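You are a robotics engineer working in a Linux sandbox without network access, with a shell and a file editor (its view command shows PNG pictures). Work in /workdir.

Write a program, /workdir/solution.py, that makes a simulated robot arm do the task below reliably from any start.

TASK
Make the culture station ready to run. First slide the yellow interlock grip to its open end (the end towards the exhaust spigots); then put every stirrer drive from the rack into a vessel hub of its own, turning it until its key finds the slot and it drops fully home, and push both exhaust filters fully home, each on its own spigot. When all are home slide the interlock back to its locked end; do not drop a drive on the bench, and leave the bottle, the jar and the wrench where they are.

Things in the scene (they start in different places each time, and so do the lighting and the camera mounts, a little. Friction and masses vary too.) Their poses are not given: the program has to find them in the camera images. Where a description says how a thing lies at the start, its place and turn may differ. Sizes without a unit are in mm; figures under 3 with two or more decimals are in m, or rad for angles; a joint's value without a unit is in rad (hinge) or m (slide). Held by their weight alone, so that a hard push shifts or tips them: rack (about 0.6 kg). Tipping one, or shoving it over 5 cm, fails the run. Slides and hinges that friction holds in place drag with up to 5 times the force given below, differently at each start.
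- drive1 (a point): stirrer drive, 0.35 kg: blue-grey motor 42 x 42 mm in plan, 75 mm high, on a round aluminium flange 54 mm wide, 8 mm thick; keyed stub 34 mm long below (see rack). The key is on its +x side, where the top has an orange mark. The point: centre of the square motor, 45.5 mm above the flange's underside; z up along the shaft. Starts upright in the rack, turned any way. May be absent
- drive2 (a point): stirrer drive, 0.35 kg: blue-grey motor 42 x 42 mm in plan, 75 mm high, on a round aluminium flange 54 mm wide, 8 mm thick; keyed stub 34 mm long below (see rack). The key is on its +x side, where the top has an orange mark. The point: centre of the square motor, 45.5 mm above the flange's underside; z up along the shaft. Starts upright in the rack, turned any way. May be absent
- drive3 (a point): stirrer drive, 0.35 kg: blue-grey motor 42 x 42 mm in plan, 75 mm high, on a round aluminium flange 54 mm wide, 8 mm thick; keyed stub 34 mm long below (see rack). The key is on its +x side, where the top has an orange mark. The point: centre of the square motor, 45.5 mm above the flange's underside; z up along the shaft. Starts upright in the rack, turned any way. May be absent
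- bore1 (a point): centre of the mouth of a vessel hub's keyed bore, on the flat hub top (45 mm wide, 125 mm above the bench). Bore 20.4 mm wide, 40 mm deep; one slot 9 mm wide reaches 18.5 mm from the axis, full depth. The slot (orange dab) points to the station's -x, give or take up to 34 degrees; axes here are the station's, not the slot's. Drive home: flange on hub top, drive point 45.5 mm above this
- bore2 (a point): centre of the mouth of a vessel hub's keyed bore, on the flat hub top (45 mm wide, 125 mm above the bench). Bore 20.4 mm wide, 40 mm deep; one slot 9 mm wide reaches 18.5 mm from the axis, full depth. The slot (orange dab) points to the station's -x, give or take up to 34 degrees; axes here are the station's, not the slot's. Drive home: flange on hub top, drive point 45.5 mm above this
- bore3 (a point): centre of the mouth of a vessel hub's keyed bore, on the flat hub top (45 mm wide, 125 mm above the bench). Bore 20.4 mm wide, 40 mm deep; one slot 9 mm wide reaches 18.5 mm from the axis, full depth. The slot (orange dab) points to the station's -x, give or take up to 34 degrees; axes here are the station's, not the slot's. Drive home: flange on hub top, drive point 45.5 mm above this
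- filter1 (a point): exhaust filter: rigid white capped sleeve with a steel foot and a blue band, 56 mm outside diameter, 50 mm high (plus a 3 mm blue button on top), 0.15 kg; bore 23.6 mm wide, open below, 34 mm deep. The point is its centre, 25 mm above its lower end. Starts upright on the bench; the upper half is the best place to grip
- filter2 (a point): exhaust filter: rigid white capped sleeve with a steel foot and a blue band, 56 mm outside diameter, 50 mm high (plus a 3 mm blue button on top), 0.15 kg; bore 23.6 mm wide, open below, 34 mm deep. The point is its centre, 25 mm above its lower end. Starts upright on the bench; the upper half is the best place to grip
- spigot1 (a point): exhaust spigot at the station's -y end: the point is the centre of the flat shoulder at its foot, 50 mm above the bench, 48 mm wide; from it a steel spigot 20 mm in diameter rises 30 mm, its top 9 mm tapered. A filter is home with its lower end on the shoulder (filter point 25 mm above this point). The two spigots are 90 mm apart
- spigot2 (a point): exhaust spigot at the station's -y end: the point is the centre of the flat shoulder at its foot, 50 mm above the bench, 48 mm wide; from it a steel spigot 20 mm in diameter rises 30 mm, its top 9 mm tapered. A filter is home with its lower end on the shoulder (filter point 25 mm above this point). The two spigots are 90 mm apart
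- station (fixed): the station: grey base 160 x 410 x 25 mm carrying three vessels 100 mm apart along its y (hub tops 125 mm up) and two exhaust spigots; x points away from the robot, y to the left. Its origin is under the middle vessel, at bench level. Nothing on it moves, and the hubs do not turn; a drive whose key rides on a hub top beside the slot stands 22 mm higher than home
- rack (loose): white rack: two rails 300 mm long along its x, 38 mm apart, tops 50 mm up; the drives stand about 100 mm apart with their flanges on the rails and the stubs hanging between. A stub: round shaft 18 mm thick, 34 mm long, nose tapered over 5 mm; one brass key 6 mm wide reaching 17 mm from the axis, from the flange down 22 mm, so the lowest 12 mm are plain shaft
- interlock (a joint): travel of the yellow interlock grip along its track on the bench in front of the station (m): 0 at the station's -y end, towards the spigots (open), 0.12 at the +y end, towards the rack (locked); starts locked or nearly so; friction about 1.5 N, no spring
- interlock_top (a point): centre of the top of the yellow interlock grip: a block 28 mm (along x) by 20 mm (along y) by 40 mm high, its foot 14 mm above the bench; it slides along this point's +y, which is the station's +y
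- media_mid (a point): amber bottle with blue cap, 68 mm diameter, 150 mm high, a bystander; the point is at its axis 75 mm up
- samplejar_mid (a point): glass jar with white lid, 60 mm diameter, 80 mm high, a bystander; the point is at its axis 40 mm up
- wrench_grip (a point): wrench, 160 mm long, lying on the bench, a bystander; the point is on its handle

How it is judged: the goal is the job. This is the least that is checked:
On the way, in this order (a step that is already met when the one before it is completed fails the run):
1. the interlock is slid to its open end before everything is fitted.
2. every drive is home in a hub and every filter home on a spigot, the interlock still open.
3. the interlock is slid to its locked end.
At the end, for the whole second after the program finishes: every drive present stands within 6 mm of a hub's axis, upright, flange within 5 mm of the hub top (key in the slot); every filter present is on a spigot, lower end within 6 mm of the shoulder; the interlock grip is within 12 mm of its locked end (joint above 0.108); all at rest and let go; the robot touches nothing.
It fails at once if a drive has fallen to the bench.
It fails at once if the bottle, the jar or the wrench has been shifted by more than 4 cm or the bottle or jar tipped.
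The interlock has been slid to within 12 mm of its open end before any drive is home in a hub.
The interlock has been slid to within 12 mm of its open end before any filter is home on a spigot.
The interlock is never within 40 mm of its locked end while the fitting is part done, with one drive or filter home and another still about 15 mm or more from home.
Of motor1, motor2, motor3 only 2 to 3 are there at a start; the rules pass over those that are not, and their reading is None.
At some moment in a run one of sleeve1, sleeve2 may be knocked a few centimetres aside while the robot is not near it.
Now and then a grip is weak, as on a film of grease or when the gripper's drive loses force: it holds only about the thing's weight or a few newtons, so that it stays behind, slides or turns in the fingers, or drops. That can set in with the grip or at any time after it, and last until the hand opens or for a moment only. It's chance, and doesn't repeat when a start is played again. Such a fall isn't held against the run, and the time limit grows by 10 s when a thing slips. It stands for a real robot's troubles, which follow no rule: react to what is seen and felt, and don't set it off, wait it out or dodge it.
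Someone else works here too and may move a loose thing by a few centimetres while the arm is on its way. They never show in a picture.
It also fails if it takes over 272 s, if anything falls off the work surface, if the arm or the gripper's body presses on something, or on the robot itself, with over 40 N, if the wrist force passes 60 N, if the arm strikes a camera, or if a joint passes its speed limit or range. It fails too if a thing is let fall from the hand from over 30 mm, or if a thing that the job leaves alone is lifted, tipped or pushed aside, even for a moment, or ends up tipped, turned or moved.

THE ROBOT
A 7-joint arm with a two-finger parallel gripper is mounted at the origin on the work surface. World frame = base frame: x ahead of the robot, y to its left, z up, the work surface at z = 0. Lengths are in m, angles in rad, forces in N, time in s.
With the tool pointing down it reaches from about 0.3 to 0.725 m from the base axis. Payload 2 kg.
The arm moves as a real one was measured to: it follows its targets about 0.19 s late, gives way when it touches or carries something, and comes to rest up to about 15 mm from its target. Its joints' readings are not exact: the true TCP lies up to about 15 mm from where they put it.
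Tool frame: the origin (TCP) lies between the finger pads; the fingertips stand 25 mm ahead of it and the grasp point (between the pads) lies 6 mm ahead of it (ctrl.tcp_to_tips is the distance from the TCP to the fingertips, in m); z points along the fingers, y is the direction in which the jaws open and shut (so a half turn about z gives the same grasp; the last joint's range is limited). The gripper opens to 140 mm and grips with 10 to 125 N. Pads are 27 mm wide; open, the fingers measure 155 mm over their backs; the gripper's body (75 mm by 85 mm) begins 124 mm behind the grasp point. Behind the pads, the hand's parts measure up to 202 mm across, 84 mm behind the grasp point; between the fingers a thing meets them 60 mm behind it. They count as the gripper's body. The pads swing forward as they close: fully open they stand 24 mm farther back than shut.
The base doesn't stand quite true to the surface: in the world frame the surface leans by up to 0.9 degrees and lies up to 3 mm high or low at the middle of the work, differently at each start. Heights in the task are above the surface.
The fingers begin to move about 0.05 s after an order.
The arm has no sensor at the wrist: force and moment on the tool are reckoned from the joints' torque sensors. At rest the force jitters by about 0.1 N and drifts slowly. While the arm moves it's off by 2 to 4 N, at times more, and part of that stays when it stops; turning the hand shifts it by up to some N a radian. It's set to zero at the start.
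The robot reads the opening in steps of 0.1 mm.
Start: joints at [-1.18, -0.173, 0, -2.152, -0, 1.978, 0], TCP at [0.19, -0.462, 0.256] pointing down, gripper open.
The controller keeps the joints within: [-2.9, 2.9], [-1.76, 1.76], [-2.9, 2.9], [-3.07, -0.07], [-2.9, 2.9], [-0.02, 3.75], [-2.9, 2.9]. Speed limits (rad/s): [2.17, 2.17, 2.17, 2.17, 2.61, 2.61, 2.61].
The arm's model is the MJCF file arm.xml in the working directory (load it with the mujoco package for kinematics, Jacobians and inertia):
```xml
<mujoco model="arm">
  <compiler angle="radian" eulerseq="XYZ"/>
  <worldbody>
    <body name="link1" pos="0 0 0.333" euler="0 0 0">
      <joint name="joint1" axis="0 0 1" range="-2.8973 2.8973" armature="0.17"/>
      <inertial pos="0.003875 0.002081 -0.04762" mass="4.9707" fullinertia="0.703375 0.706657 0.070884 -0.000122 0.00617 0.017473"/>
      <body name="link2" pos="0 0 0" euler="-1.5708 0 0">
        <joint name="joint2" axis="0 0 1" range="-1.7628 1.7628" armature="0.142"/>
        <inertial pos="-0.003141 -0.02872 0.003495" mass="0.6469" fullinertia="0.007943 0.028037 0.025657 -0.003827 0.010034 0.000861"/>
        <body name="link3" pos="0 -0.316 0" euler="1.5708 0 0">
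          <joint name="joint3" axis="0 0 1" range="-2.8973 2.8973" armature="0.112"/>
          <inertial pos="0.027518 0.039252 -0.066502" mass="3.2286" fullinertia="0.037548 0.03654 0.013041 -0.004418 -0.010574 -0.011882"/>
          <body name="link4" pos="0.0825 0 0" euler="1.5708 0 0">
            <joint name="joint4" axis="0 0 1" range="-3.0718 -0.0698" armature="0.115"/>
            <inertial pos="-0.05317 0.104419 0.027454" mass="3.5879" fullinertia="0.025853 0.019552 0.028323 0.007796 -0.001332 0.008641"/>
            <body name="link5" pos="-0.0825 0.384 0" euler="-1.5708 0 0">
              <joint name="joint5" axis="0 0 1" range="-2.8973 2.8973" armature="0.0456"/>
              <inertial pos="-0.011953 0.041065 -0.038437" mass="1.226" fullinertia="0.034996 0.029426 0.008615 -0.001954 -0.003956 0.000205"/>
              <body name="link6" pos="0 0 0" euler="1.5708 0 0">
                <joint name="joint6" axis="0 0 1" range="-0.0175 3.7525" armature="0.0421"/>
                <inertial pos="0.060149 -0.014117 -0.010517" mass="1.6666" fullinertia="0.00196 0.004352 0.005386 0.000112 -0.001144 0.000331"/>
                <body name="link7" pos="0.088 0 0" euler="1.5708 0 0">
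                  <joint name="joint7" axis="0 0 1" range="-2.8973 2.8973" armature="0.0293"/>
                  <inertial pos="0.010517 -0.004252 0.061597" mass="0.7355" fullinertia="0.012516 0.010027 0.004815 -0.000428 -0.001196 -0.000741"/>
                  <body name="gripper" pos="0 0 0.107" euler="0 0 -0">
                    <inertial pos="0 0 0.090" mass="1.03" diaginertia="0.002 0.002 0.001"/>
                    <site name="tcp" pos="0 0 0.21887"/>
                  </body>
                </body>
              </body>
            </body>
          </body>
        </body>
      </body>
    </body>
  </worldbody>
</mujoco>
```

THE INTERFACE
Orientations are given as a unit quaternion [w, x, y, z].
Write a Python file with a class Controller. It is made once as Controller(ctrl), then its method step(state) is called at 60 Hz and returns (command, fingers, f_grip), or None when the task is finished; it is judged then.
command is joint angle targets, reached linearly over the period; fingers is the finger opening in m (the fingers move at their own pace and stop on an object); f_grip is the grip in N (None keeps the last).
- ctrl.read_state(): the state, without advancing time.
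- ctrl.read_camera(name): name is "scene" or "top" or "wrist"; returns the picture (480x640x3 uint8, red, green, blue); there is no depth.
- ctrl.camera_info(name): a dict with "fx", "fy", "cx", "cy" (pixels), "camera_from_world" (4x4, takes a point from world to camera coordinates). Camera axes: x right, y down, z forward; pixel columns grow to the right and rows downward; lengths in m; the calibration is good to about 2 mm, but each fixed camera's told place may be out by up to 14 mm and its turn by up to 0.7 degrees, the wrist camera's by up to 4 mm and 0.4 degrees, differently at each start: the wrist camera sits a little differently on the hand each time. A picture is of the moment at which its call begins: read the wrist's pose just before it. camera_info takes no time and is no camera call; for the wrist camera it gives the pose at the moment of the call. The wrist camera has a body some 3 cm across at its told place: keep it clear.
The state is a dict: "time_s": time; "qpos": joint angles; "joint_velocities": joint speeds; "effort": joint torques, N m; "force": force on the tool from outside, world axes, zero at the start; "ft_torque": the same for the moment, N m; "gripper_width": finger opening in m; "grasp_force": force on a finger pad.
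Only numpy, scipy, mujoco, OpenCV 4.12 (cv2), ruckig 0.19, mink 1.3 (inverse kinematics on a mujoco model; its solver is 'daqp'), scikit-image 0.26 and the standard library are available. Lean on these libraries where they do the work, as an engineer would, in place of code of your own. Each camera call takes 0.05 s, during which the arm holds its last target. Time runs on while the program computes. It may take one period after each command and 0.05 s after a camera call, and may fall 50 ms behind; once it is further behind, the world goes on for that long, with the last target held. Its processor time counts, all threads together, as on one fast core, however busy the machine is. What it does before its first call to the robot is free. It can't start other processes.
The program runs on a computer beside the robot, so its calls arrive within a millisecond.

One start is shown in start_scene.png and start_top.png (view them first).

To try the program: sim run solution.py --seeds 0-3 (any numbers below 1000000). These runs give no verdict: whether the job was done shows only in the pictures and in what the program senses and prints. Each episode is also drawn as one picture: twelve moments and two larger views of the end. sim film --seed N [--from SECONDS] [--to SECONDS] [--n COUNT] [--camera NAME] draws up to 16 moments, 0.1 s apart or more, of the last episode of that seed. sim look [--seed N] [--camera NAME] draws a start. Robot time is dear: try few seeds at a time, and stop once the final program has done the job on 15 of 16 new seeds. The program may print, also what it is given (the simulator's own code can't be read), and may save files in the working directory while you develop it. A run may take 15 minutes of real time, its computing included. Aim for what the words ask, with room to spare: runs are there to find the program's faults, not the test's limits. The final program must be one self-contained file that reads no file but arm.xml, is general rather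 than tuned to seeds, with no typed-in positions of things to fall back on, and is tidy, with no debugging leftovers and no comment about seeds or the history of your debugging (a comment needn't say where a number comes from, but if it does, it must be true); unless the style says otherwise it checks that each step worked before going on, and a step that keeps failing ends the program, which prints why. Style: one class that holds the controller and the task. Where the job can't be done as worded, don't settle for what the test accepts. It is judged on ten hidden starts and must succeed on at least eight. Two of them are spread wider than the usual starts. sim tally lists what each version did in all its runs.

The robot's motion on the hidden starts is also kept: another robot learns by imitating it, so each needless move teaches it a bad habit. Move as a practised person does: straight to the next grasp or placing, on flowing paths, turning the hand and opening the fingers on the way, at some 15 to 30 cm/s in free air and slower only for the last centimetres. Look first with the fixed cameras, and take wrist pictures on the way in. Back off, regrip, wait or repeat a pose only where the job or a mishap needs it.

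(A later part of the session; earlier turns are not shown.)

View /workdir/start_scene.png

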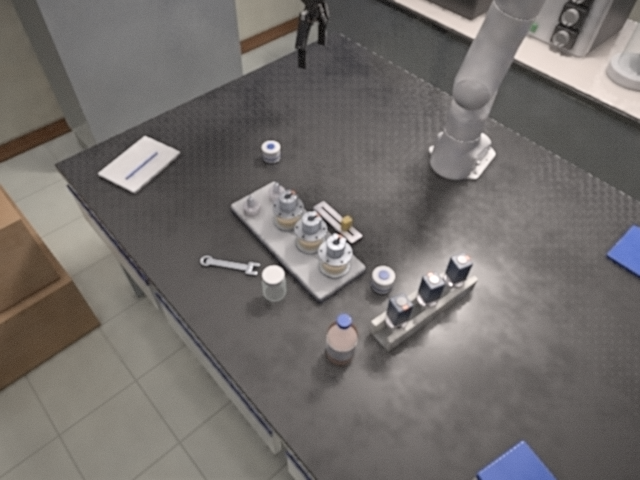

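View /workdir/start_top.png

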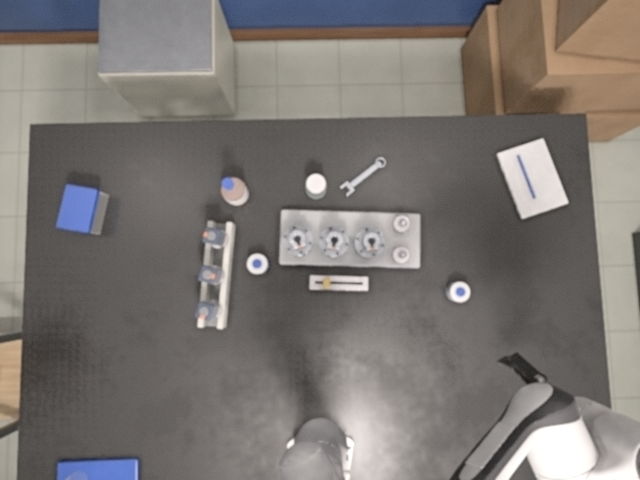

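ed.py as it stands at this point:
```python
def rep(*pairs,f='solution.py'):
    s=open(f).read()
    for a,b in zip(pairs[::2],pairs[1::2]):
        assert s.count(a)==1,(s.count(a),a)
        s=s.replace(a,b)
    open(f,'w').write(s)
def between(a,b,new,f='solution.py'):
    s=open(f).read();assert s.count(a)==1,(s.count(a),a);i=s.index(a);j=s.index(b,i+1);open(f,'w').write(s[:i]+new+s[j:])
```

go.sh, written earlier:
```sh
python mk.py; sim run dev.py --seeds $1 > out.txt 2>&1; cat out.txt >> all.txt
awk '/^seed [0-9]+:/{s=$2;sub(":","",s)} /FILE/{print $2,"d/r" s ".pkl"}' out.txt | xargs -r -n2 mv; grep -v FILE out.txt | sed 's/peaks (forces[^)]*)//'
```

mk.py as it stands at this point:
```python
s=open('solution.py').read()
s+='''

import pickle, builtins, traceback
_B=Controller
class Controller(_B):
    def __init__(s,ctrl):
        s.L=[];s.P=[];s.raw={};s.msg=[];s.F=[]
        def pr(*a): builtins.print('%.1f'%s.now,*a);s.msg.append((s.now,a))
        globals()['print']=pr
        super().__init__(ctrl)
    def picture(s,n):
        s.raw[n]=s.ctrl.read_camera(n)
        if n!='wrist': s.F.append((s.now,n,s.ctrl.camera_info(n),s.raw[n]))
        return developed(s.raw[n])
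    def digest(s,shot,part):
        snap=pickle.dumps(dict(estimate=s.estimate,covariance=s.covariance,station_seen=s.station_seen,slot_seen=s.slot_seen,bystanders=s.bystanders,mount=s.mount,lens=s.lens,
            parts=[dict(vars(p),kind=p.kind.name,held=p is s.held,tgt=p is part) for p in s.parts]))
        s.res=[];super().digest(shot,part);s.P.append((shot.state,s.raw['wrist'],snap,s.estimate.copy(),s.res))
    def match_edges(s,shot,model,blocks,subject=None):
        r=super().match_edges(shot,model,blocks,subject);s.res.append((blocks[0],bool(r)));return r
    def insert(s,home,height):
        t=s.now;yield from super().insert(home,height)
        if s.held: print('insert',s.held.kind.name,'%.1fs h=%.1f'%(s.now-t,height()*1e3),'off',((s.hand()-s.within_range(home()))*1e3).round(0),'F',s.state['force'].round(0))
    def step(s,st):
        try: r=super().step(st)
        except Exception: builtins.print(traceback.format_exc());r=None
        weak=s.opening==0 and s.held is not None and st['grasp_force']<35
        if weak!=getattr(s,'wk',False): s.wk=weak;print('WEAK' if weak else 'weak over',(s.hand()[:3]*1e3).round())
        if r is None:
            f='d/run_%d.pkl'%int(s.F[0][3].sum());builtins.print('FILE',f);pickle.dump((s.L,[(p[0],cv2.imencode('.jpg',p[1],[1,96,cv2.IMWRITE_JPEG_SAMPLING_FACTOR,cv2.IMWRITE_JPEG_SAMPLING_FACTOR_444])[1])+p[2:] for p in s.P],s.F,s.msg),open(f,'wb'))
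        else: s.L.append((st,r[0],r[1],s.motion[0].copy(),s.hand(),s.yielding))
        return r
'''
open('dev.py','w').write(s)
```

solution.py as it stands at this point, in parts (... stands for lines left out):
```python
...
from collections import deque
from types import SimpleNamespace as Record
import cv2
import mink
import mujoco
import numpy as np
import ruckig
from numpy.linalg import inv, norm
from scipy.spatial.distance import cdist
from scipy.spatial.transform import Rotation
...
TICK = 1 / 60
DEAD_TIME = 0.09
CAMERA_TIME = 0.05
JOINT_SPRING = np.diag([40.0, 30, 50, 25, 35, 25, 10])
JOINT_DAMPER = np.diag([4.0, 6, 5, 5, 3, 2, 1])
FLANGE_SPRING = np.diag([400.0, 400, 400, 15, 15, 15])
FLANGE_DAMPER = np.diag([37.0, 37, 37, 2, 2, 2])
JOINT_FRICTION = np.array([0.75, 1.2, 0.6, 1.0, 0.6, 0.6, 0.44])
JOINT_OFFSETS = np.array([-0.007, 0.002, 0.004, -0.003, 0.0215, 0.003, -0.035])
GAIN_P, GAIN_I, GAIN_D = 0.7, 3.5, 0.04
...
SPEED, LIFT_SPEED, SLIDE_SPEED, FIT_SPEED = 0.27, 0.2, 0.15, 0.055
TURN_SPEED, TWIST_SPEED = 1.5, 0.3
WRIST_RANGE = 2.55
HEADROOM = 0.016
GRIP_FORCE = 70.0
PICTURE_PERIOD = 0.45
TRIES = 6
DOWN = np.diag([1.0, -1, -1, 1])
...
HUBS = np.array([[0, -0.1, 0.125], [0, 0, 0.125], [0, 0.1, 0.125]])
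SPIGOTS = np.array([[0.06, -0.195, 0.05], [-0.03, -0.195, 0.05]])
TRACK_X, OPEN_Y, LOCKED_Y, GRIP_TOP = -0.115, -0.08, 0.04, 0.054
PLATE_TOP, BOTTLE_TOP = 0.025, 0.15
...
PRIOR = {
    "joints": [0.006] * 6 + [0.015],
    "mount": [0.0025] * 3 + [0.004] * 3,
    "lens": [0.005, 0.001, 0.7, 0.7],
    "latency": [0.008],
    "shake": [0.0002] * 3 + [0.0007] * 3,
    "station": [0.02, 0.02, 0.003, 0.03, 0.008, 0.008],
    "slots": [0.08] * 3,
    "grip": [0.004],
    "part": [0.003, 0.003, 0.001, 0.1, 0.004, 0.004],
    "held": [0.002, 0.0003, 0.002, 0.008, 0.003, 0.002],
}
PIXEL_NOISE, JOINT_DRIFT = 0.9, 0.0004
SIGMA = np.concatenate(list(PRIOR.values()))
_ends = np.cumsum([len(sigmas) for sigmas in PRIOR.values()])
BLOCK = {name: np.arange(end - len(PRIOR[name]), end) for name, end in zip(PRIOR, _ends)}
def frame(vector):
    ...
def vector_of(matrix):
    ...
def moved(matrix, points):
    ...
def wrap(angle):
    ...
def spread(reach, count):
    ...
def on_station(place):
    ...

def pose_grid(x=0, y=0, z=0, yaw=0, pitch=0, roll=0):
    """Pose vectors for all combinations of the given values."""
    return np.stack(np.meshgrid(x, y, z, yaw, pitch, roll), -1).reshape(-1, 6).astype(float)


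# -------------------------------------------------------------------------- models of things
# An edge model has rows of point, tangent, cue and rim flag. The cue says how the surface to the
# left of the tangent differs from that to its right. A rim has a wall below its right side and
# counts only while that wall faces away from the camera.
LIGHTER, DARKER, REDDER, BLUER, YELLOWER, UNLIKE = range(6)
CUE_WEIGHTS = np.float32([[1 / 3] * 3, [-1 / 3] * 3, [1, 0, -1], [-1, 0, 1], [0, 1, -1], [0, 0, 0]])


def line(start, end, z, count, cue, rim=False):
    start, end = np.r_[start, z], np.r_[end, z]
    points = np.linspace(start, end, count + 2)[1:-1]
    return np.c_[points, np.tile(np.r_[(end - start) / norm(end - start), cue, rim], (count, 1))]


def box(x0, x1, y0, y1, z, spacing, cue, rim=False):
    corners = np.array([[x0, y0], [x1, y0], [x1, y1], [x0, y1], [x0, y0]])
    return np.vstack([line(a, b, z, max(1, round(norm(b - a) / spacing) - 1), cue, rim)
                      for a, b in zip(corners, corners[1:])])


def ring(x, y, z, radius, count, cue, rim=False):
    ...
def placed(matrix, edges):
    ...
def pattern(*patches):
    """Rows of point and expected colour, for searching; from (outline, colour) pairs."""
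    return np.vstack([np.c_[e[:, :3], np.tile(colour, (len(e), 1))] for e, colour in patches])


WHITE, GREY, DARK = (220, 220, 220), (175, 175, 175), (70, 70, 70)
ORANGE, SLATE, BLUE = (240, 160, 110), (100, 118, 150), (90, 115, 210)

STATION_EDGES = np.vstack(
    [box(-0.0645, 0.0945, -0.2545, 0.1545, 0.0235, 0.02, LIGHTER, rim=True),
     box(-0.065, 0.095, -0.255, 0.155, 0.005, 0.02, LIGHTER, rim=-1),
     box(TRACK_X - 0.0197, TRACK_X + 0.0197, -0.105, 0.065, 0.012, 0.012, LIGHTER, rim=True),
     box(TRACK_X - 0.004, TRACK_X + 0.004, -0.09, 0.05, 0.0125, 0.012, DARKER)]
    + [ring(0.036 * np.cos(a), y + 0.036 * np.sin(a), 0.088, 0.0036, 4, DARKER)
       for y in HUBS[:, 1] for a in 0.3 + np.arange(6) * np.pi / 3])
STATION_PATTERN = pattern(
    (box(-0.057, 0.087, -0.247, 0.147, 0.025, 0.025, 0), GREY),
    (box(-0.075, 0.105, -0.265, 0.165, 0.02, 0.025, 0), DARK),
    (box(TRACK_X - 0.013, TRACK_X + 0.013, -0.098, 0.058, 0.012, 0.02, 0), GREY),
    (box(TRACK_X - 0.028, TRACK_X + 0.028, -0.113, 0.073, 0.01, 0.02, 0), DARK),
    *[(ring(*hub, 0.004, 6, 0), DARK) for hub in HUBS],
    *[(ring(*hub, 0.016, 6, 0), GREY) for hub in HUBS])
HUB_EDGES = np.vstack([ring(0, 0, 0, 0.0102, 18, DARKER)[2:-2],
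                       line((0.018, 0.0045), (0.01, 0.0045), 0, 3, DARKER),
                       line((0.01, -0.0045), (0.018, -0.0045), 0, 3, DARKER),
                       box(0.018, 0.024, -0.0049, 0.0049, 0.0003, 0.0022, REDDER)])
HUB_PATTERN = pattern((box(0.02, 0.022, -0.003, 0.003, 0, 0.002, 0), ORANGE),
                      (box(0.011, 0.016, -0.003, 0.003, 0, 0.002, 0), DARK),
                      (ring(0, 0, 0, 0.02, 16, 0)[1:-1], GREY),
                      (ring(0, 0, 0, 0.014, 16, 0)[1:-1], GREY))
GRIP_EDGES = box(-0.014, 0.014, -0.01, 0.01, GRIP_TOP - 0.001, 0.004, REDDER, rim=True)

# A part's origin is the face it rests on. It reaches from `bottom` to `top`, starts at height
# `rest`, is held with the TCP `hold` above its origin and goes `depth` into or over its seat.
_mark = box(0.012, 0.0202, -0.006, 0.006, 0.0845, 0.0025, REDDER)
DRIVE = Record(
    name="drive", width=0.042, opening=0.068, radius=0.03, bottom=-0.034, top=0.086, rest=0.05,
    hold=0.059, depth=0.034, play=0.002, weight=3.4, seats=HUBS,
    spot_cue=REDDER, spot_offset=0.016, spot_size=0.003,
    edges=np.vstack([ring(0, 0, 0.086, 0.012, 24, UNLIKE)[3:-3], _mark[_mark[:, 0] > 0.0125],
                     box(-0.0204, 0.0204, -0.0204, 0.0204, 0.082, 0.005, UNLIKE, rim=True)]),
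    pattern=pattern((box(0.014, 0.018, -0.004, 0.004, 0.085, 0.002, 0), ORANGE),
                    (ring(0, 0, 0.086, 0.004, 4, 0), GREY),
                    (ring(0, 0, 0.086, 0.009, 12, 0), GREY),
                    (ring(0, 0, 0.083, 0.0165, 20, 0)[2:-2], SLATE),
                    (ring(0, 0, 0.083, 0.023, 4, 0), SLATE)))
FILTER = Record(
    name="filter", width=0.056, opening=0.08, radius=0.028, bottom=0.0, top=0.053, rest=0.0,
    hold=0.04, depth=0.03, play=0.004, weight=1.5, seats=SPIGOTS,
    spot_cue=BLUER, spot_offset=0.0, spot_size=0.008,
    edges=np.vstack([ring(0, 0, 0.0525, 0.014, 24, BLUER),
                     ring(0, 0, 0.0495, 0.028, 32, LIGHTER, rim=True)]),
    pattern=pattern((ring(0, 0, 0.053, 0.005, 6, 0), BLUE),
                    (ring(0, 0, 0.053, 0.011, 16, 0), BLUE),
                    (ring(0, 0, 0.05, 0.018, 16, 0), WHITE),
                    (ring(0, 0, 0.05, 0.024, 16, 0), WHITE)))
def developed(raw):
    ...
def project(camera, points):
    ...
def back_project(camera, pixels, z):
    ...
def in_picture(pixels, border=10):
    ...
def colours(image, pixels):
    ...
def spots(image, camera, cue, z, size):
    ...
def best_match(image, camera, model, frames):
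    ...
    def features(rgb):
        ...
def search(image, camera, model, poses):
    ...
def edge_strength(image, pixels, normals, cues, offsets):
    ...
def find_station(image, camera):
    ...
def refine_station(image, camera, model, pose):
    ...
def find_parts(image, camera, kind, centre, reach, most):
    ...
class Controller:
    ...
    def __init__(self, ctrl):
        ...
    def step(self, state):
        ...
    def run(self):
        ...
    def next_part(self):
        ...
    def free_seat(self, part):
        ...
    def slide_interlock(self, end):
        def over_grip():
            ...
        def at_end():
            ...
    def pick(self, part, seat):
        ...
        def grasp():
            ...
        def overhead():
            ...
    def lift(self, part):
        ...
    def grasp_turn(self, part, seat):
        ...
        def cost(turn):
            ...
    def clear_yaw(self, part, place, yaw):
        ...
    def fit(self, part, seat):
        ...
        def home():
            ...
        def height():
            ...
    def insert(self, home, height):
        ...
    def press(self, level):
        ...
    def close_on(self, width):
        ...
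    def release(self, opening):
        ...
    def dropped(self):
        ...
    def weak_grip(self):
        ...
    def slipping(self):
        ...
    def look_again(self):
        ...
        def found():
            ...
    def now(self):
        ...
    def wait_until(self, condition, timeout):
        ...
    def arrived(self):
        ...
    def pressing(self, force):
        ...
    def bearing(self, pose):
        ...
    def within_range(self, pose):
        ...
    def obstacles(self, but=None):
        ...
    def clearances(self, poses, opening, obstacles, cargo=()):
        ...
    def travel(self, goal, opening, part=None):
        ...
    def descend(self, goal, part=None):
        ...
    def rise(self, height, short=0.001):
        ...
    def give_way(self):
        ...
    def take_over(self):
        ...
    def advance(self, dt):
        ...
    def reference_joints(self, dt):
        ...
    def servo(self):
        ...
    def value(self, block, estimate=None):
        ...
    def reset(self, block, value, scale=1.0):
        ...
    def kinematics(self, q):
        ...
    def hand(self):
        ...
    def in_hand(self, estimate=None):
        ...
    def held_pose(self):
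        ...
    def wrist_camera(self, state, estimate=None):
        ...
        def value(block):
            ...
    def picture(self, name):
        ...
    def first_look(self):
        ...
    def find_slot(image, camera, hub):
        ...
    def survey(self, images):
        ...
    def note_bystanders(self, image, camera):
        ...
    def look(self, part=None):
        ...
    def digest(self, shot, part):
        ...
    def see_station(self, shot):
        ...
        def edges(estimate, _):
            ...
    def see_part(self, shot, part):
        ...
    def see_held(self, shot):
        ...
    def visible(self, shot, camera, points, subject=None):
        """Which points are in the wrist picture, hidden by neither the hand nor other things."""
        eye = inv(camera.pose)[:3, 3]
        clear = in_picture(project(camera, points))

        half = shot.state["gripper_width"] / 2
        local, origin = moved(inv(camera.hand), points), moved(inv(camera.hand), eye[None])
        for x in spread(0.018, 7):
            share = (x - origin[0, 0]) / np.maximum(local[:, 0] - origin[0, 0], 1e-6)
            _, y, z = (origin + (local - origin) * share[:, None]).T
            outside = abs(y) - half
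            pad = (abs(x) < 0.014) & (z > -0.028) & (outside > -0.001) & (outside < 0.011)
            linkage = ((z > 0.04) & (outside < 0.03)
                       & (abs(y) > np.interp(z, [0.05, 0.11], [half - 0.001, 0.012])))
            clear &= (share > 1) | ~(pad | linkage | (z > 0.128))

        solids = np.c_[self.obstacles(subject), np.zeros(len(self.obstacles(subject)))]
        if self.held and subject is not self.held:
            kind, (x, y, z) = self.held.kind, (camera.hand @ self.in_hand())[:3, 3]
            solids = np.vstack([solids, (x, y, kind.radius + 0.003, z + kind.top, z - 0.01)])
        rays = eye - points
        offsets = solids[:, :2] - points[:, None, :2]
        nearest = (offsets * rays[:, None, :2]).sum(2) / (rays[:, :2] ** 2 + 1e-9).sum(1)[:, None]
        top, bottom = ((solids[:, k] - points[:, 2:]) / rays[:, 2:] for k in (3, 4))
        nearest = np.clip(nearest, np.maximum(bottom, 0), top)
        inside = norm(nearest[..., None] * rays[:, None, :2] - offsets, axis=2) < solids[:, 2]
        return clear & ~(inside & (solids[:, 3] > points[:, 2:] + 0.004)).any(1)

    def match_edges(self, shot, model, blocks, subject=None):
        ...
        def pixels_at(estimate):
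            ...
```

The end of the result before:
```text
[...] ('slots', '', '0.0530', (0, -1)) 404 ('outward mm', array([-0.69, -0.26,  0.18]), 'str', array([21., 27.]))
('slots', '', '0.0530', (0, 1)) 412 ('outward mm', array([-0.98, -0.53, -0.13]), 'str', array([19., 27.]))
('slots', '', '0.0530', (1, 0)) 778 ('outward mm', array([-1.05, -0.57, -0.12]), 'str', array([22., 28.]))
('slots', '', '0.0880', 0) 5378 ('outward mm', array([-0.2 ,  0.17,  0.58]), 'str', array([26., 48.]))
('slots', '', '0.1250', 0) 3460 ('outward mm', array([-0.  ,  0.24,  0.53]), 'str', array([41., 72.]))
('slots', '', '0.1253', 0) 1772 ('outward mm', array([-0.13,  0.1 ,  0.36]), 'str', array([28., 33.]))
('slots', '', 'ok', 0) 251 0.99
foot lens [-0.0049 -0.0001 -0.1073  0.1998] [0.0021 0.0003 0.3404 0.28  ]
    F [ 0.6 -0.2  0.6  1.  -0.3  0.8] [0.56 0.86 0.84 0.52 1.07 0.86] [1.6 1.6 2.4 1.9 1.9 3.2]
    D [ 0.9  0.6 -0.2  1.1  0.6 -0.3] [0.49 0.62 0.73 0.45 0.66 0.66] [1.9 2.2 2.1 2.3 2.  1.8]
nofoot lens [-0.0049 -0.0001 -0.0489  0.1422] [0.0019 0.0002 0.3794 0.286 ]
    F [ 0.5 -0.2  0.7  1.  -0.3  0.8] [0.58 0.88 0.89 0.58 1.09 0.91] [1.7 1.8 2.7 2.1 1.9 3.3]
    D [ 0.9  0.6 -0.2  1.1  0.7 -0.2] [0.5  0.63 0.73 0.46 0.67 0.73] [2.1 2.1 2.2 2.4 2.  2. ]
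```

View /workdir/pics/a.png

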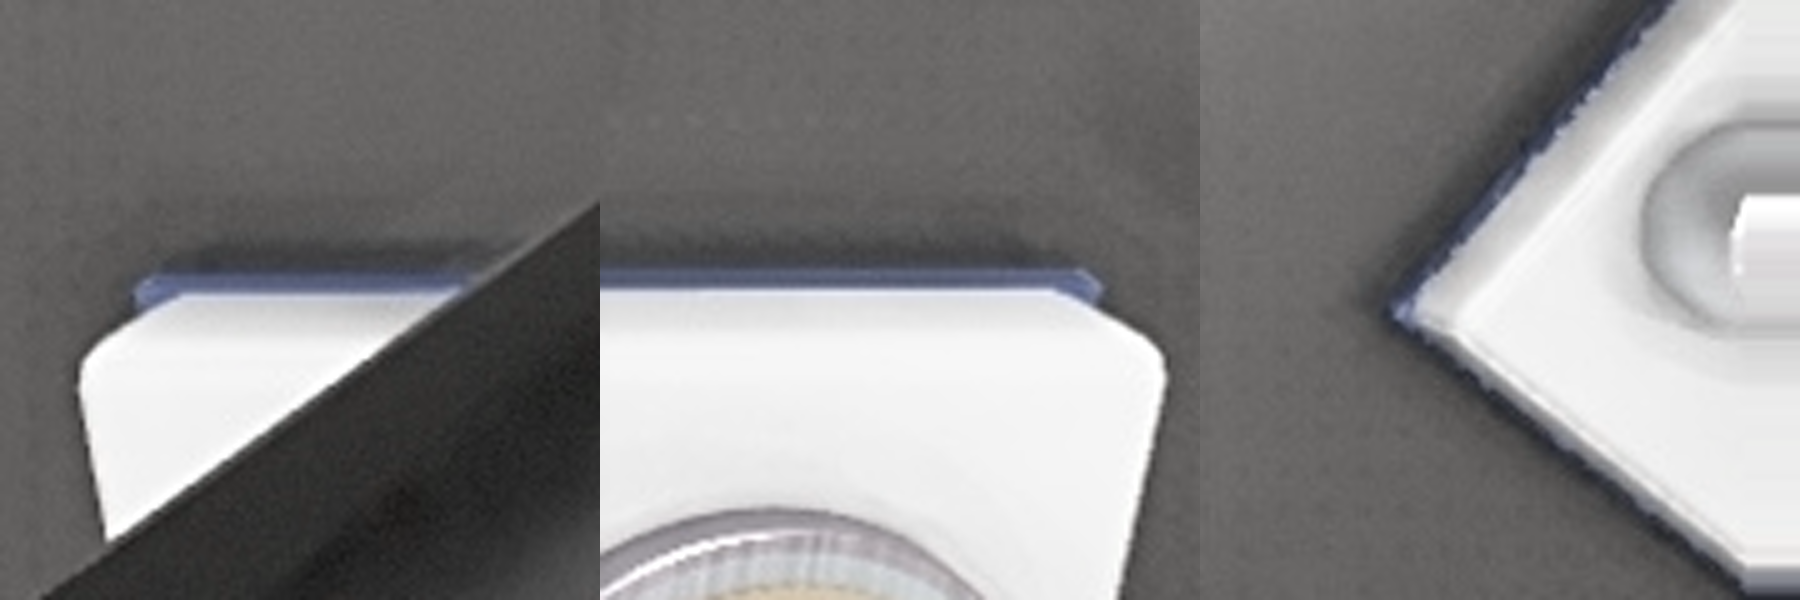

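```bash
cd /workdir; export OMP_NUM_THREADS=1 OPENBLAS_NUM_THREADS=1; python - <<'E'
from ed import *
rep('0.155, 0.005, 0.02, LIGHTER, rim=-1','0.155, 0.006, 0.02, LIGHTER, FOOT','''        solids = np.c_[self.obstacles(subject), np.zeros(len(self.obstacles(subject)))]
''','''        solids = np.array([(*row, 0) for row in self.obstacles(subject) if row[3] > PLATE_TOP])
''','box(-0.014, 0.014, -0.01, 0.01, GRIP_TOP','box(-0.0136, 0.0136, -0.0096, 0.0096, GRIP_TOP')
between('# An edge model has','LIGHTER, DARKER','''# An edge model has rows of point, tangent, cue and wall. The cue says how the surface to the left
# of the tangent differs from that to its right. The rim of a wall counts only while the wall
# faces away from the camera, its foot only while the wall faces the camera.
RIM, FLAT, FOOT = 1, 0, -1
''')
s=open('solution.py').read().replace('rim=True','RIM').replace('cue, rim=False','cue=UNLIKE, wall=FLAT').replace('cue, rim','cue, wall')
import re
s=re.sub(r'((?:ring|box)\([^()]*), 0\)',r'\1)',s)
open('solution.py','w').write(s)
rep("open('dev.py'","""import os
if os.environ.get('INJ'): s+='''
_C=Controller
class Controller(_C):
    PLAN=%s
    n=0;t0=None
    def what(s):
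        x=s.pickle0;return s.PLAN[min(s.PLAN,key=lambda k:abs(k-x))].get(s.n,('',0))
    def first_look(s): super().first_look();s.pickle0=s.value('station')[0]
    def fit(s,part,seat):
        s.n+=1;s.t0=None;s.goal=part.kind.seats[seat];s.d0=norm(s.hand()[:2]-s.goal[:2]);print('PLAN',s.what());yield from super().fit(part,seat)
    def insert(s,home,height):
        k,v=s.what();d=np.array([0,0,0,v,0,0]) if k=='yaw' else np.array([v,v*.5,0,0,0,0]) if k=='xy' else 0
        yield from super().insert(lambda:home()+d,height)
    def step(s,st):
        r=super().step(st)
        if r and s.n and s.what()[0]=='drop':
            if s.t0 is None and s.held and norm(s.hand()[:2]-s.goal[:2])<s.d0*(1-s.what()[1]): s.t0=s.now
            if s.t0 and s.now<s.t0+.2: r=(r[0],(.046 if s.goal[2]>.1 else .06),r[2])
        return r
'''%os.environ['INJ']
open('dev.py'""",f='mk.py')
E
python rs.py 5 7 8 9 10 | grep fail
INJ="{.6111:{1:('drop',.6),3:('drop',.3),5:('yaw',.22),6:('xy',.006)},.5943:{1:('drop',.85),3:('drop',.995),5:('drop',.995),6:('drop',.995)},.5437:{1:('xy',.009),3:('drop',.3)},.5616:{2:('drop',.55),4:('drop',.5)}}" sh go.sh 0,3,4,7
```

```text
fail 10.3833 ['slots', 'grip'] 89
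seed 0: ran (35.35 s, 0.87 s of it while the program computed)
  : {'wrist_N': 8.34, 'joint_speed': 0.55}
  printed:
    6.7 The filter slips; gripping it again.
    6.7 WEAK [-236. -158.   44.]
    7.5 weak over [-237. -158.   45.]
    8.4 PLAN ('drop', 0.6)
    9.5 WEAK [ -27. -181.  146.]
    9.8 The filter slipped out of the fingers.
    9.8 weak over [  50. -191.  138.]
    12.3 The filter is not where it was; looking for it.
    18.5 The filter is not where it was; looking for it.
    24.5 The filter is not where it was; looking for it.
    30.5 The filter is not where it was; looking for it.
    33.8 Stopped: a filter is not home after 6 tries.
seed 3: ran (14.45 s, 0.3 s of it while the program computed)
  : {'wrist_N': 7.41, 'joint_speed': 0.33}; upsets: ['sleeve1 was moved 25 mm at 2.2 s']
  printed:
    7.7 PLAN ('drop', 0.85)
    9.6 WEAK [ -42. -148.  189.]
    9.9 The filter slipped out of the fingers.
    9.9 weak over [ -29. -189.  152.]
    13.1 Stopped: a part has fallen over or is out of sight.
seed 4: ran (32.48 s, 0.35 s of it while the program computed)
  : {'wrist_N': 17.82, 'joint_speed': 0.76}
  printed:
    7.7 PLAN ('xy', 0.009)
    10.6 insert filter 1.3s h=27.8 off [  4.   1.  28.  -1. -13.  -0.] F [-1.  1. 17.]
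    10.6 The filter stopped 28 mm short of home.
    11.6 insert filter 0.9s h=27.6 off [  3.   2.  28.  -1. -11.   1.] F [-1.  2. 17.]
    11.6 The filter stopped 28 mm short of home.
    12.5 insert filter 0.9s h=27.5 off [ 2.  1. 27. -1. -8.  2.] F [ 1.  2. 17.]
    12.5 The filter stopped 27 mm short of home.
    13.5 insert filter 1.0s h=27.4 off [ 3.  2. 27. -3. -8.  2.] F [-0.  2. 17.]
    13.5 The filter stopped 27 mm short of home.
    14.4 insert filter 0.9s h=27.7 off [ 2.  1. 28. -0. -7.  1.] F [ 1.  1. 17.]
    14.4 The filter stopped 28 mm short of home.
    15.7 insert filter 1.3s h=-0.8 off [-6.  0. -1. -4. 13.  9.] F [-1. -1.  9.]
    18.9 PLAN ('', 0)
    21.8 insert filter 1.3s h=-0.6 off [ 1. -2. -1. -5. -2. -2.] F [3. 1. 8.]
    25.9 PLAN ('drop', 0.3)
    26.9 WEAK [-20. 183. 245.]
    27.2 The drive slipped out of the fingers.
    27.2 weak over [-14. 108. 254.]
    31.0 Stopped: a part has fallen over or is out of sight.
seed 7: ran (18.72 s, 0.3 s of it while the program computed)
  : {'wrist_N': 9.73, 'joint_speed': 0.42}
  printed:
    7.0 PLAN ('', 0)
    9.6 insert filter 1.2s h=0.1 off [ 2. -1.  0. -3. -3. -1.] F [-4.  3.  6.]
    13.1 PLAN ('drop', 0.55)
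    14.2 WEAK [-66. -72. 194.]
    14.5 The filter slipped out of the fingers.
    14.5 weak over [ -44. -161.  191.]
    17.3 Stopped: a part has fallen over or is out of sight.
seed 0 drawn, picture: /workdir/pics/film_46_0.png
seed 3 drawn, picture: /workdir/pics/film_46_3.png
seed 4 drawn, picture: /workdir/pics/film_46_4.png
seed 7 drawn, picture: /workdir/pics/film_46_7.png
4 run
```

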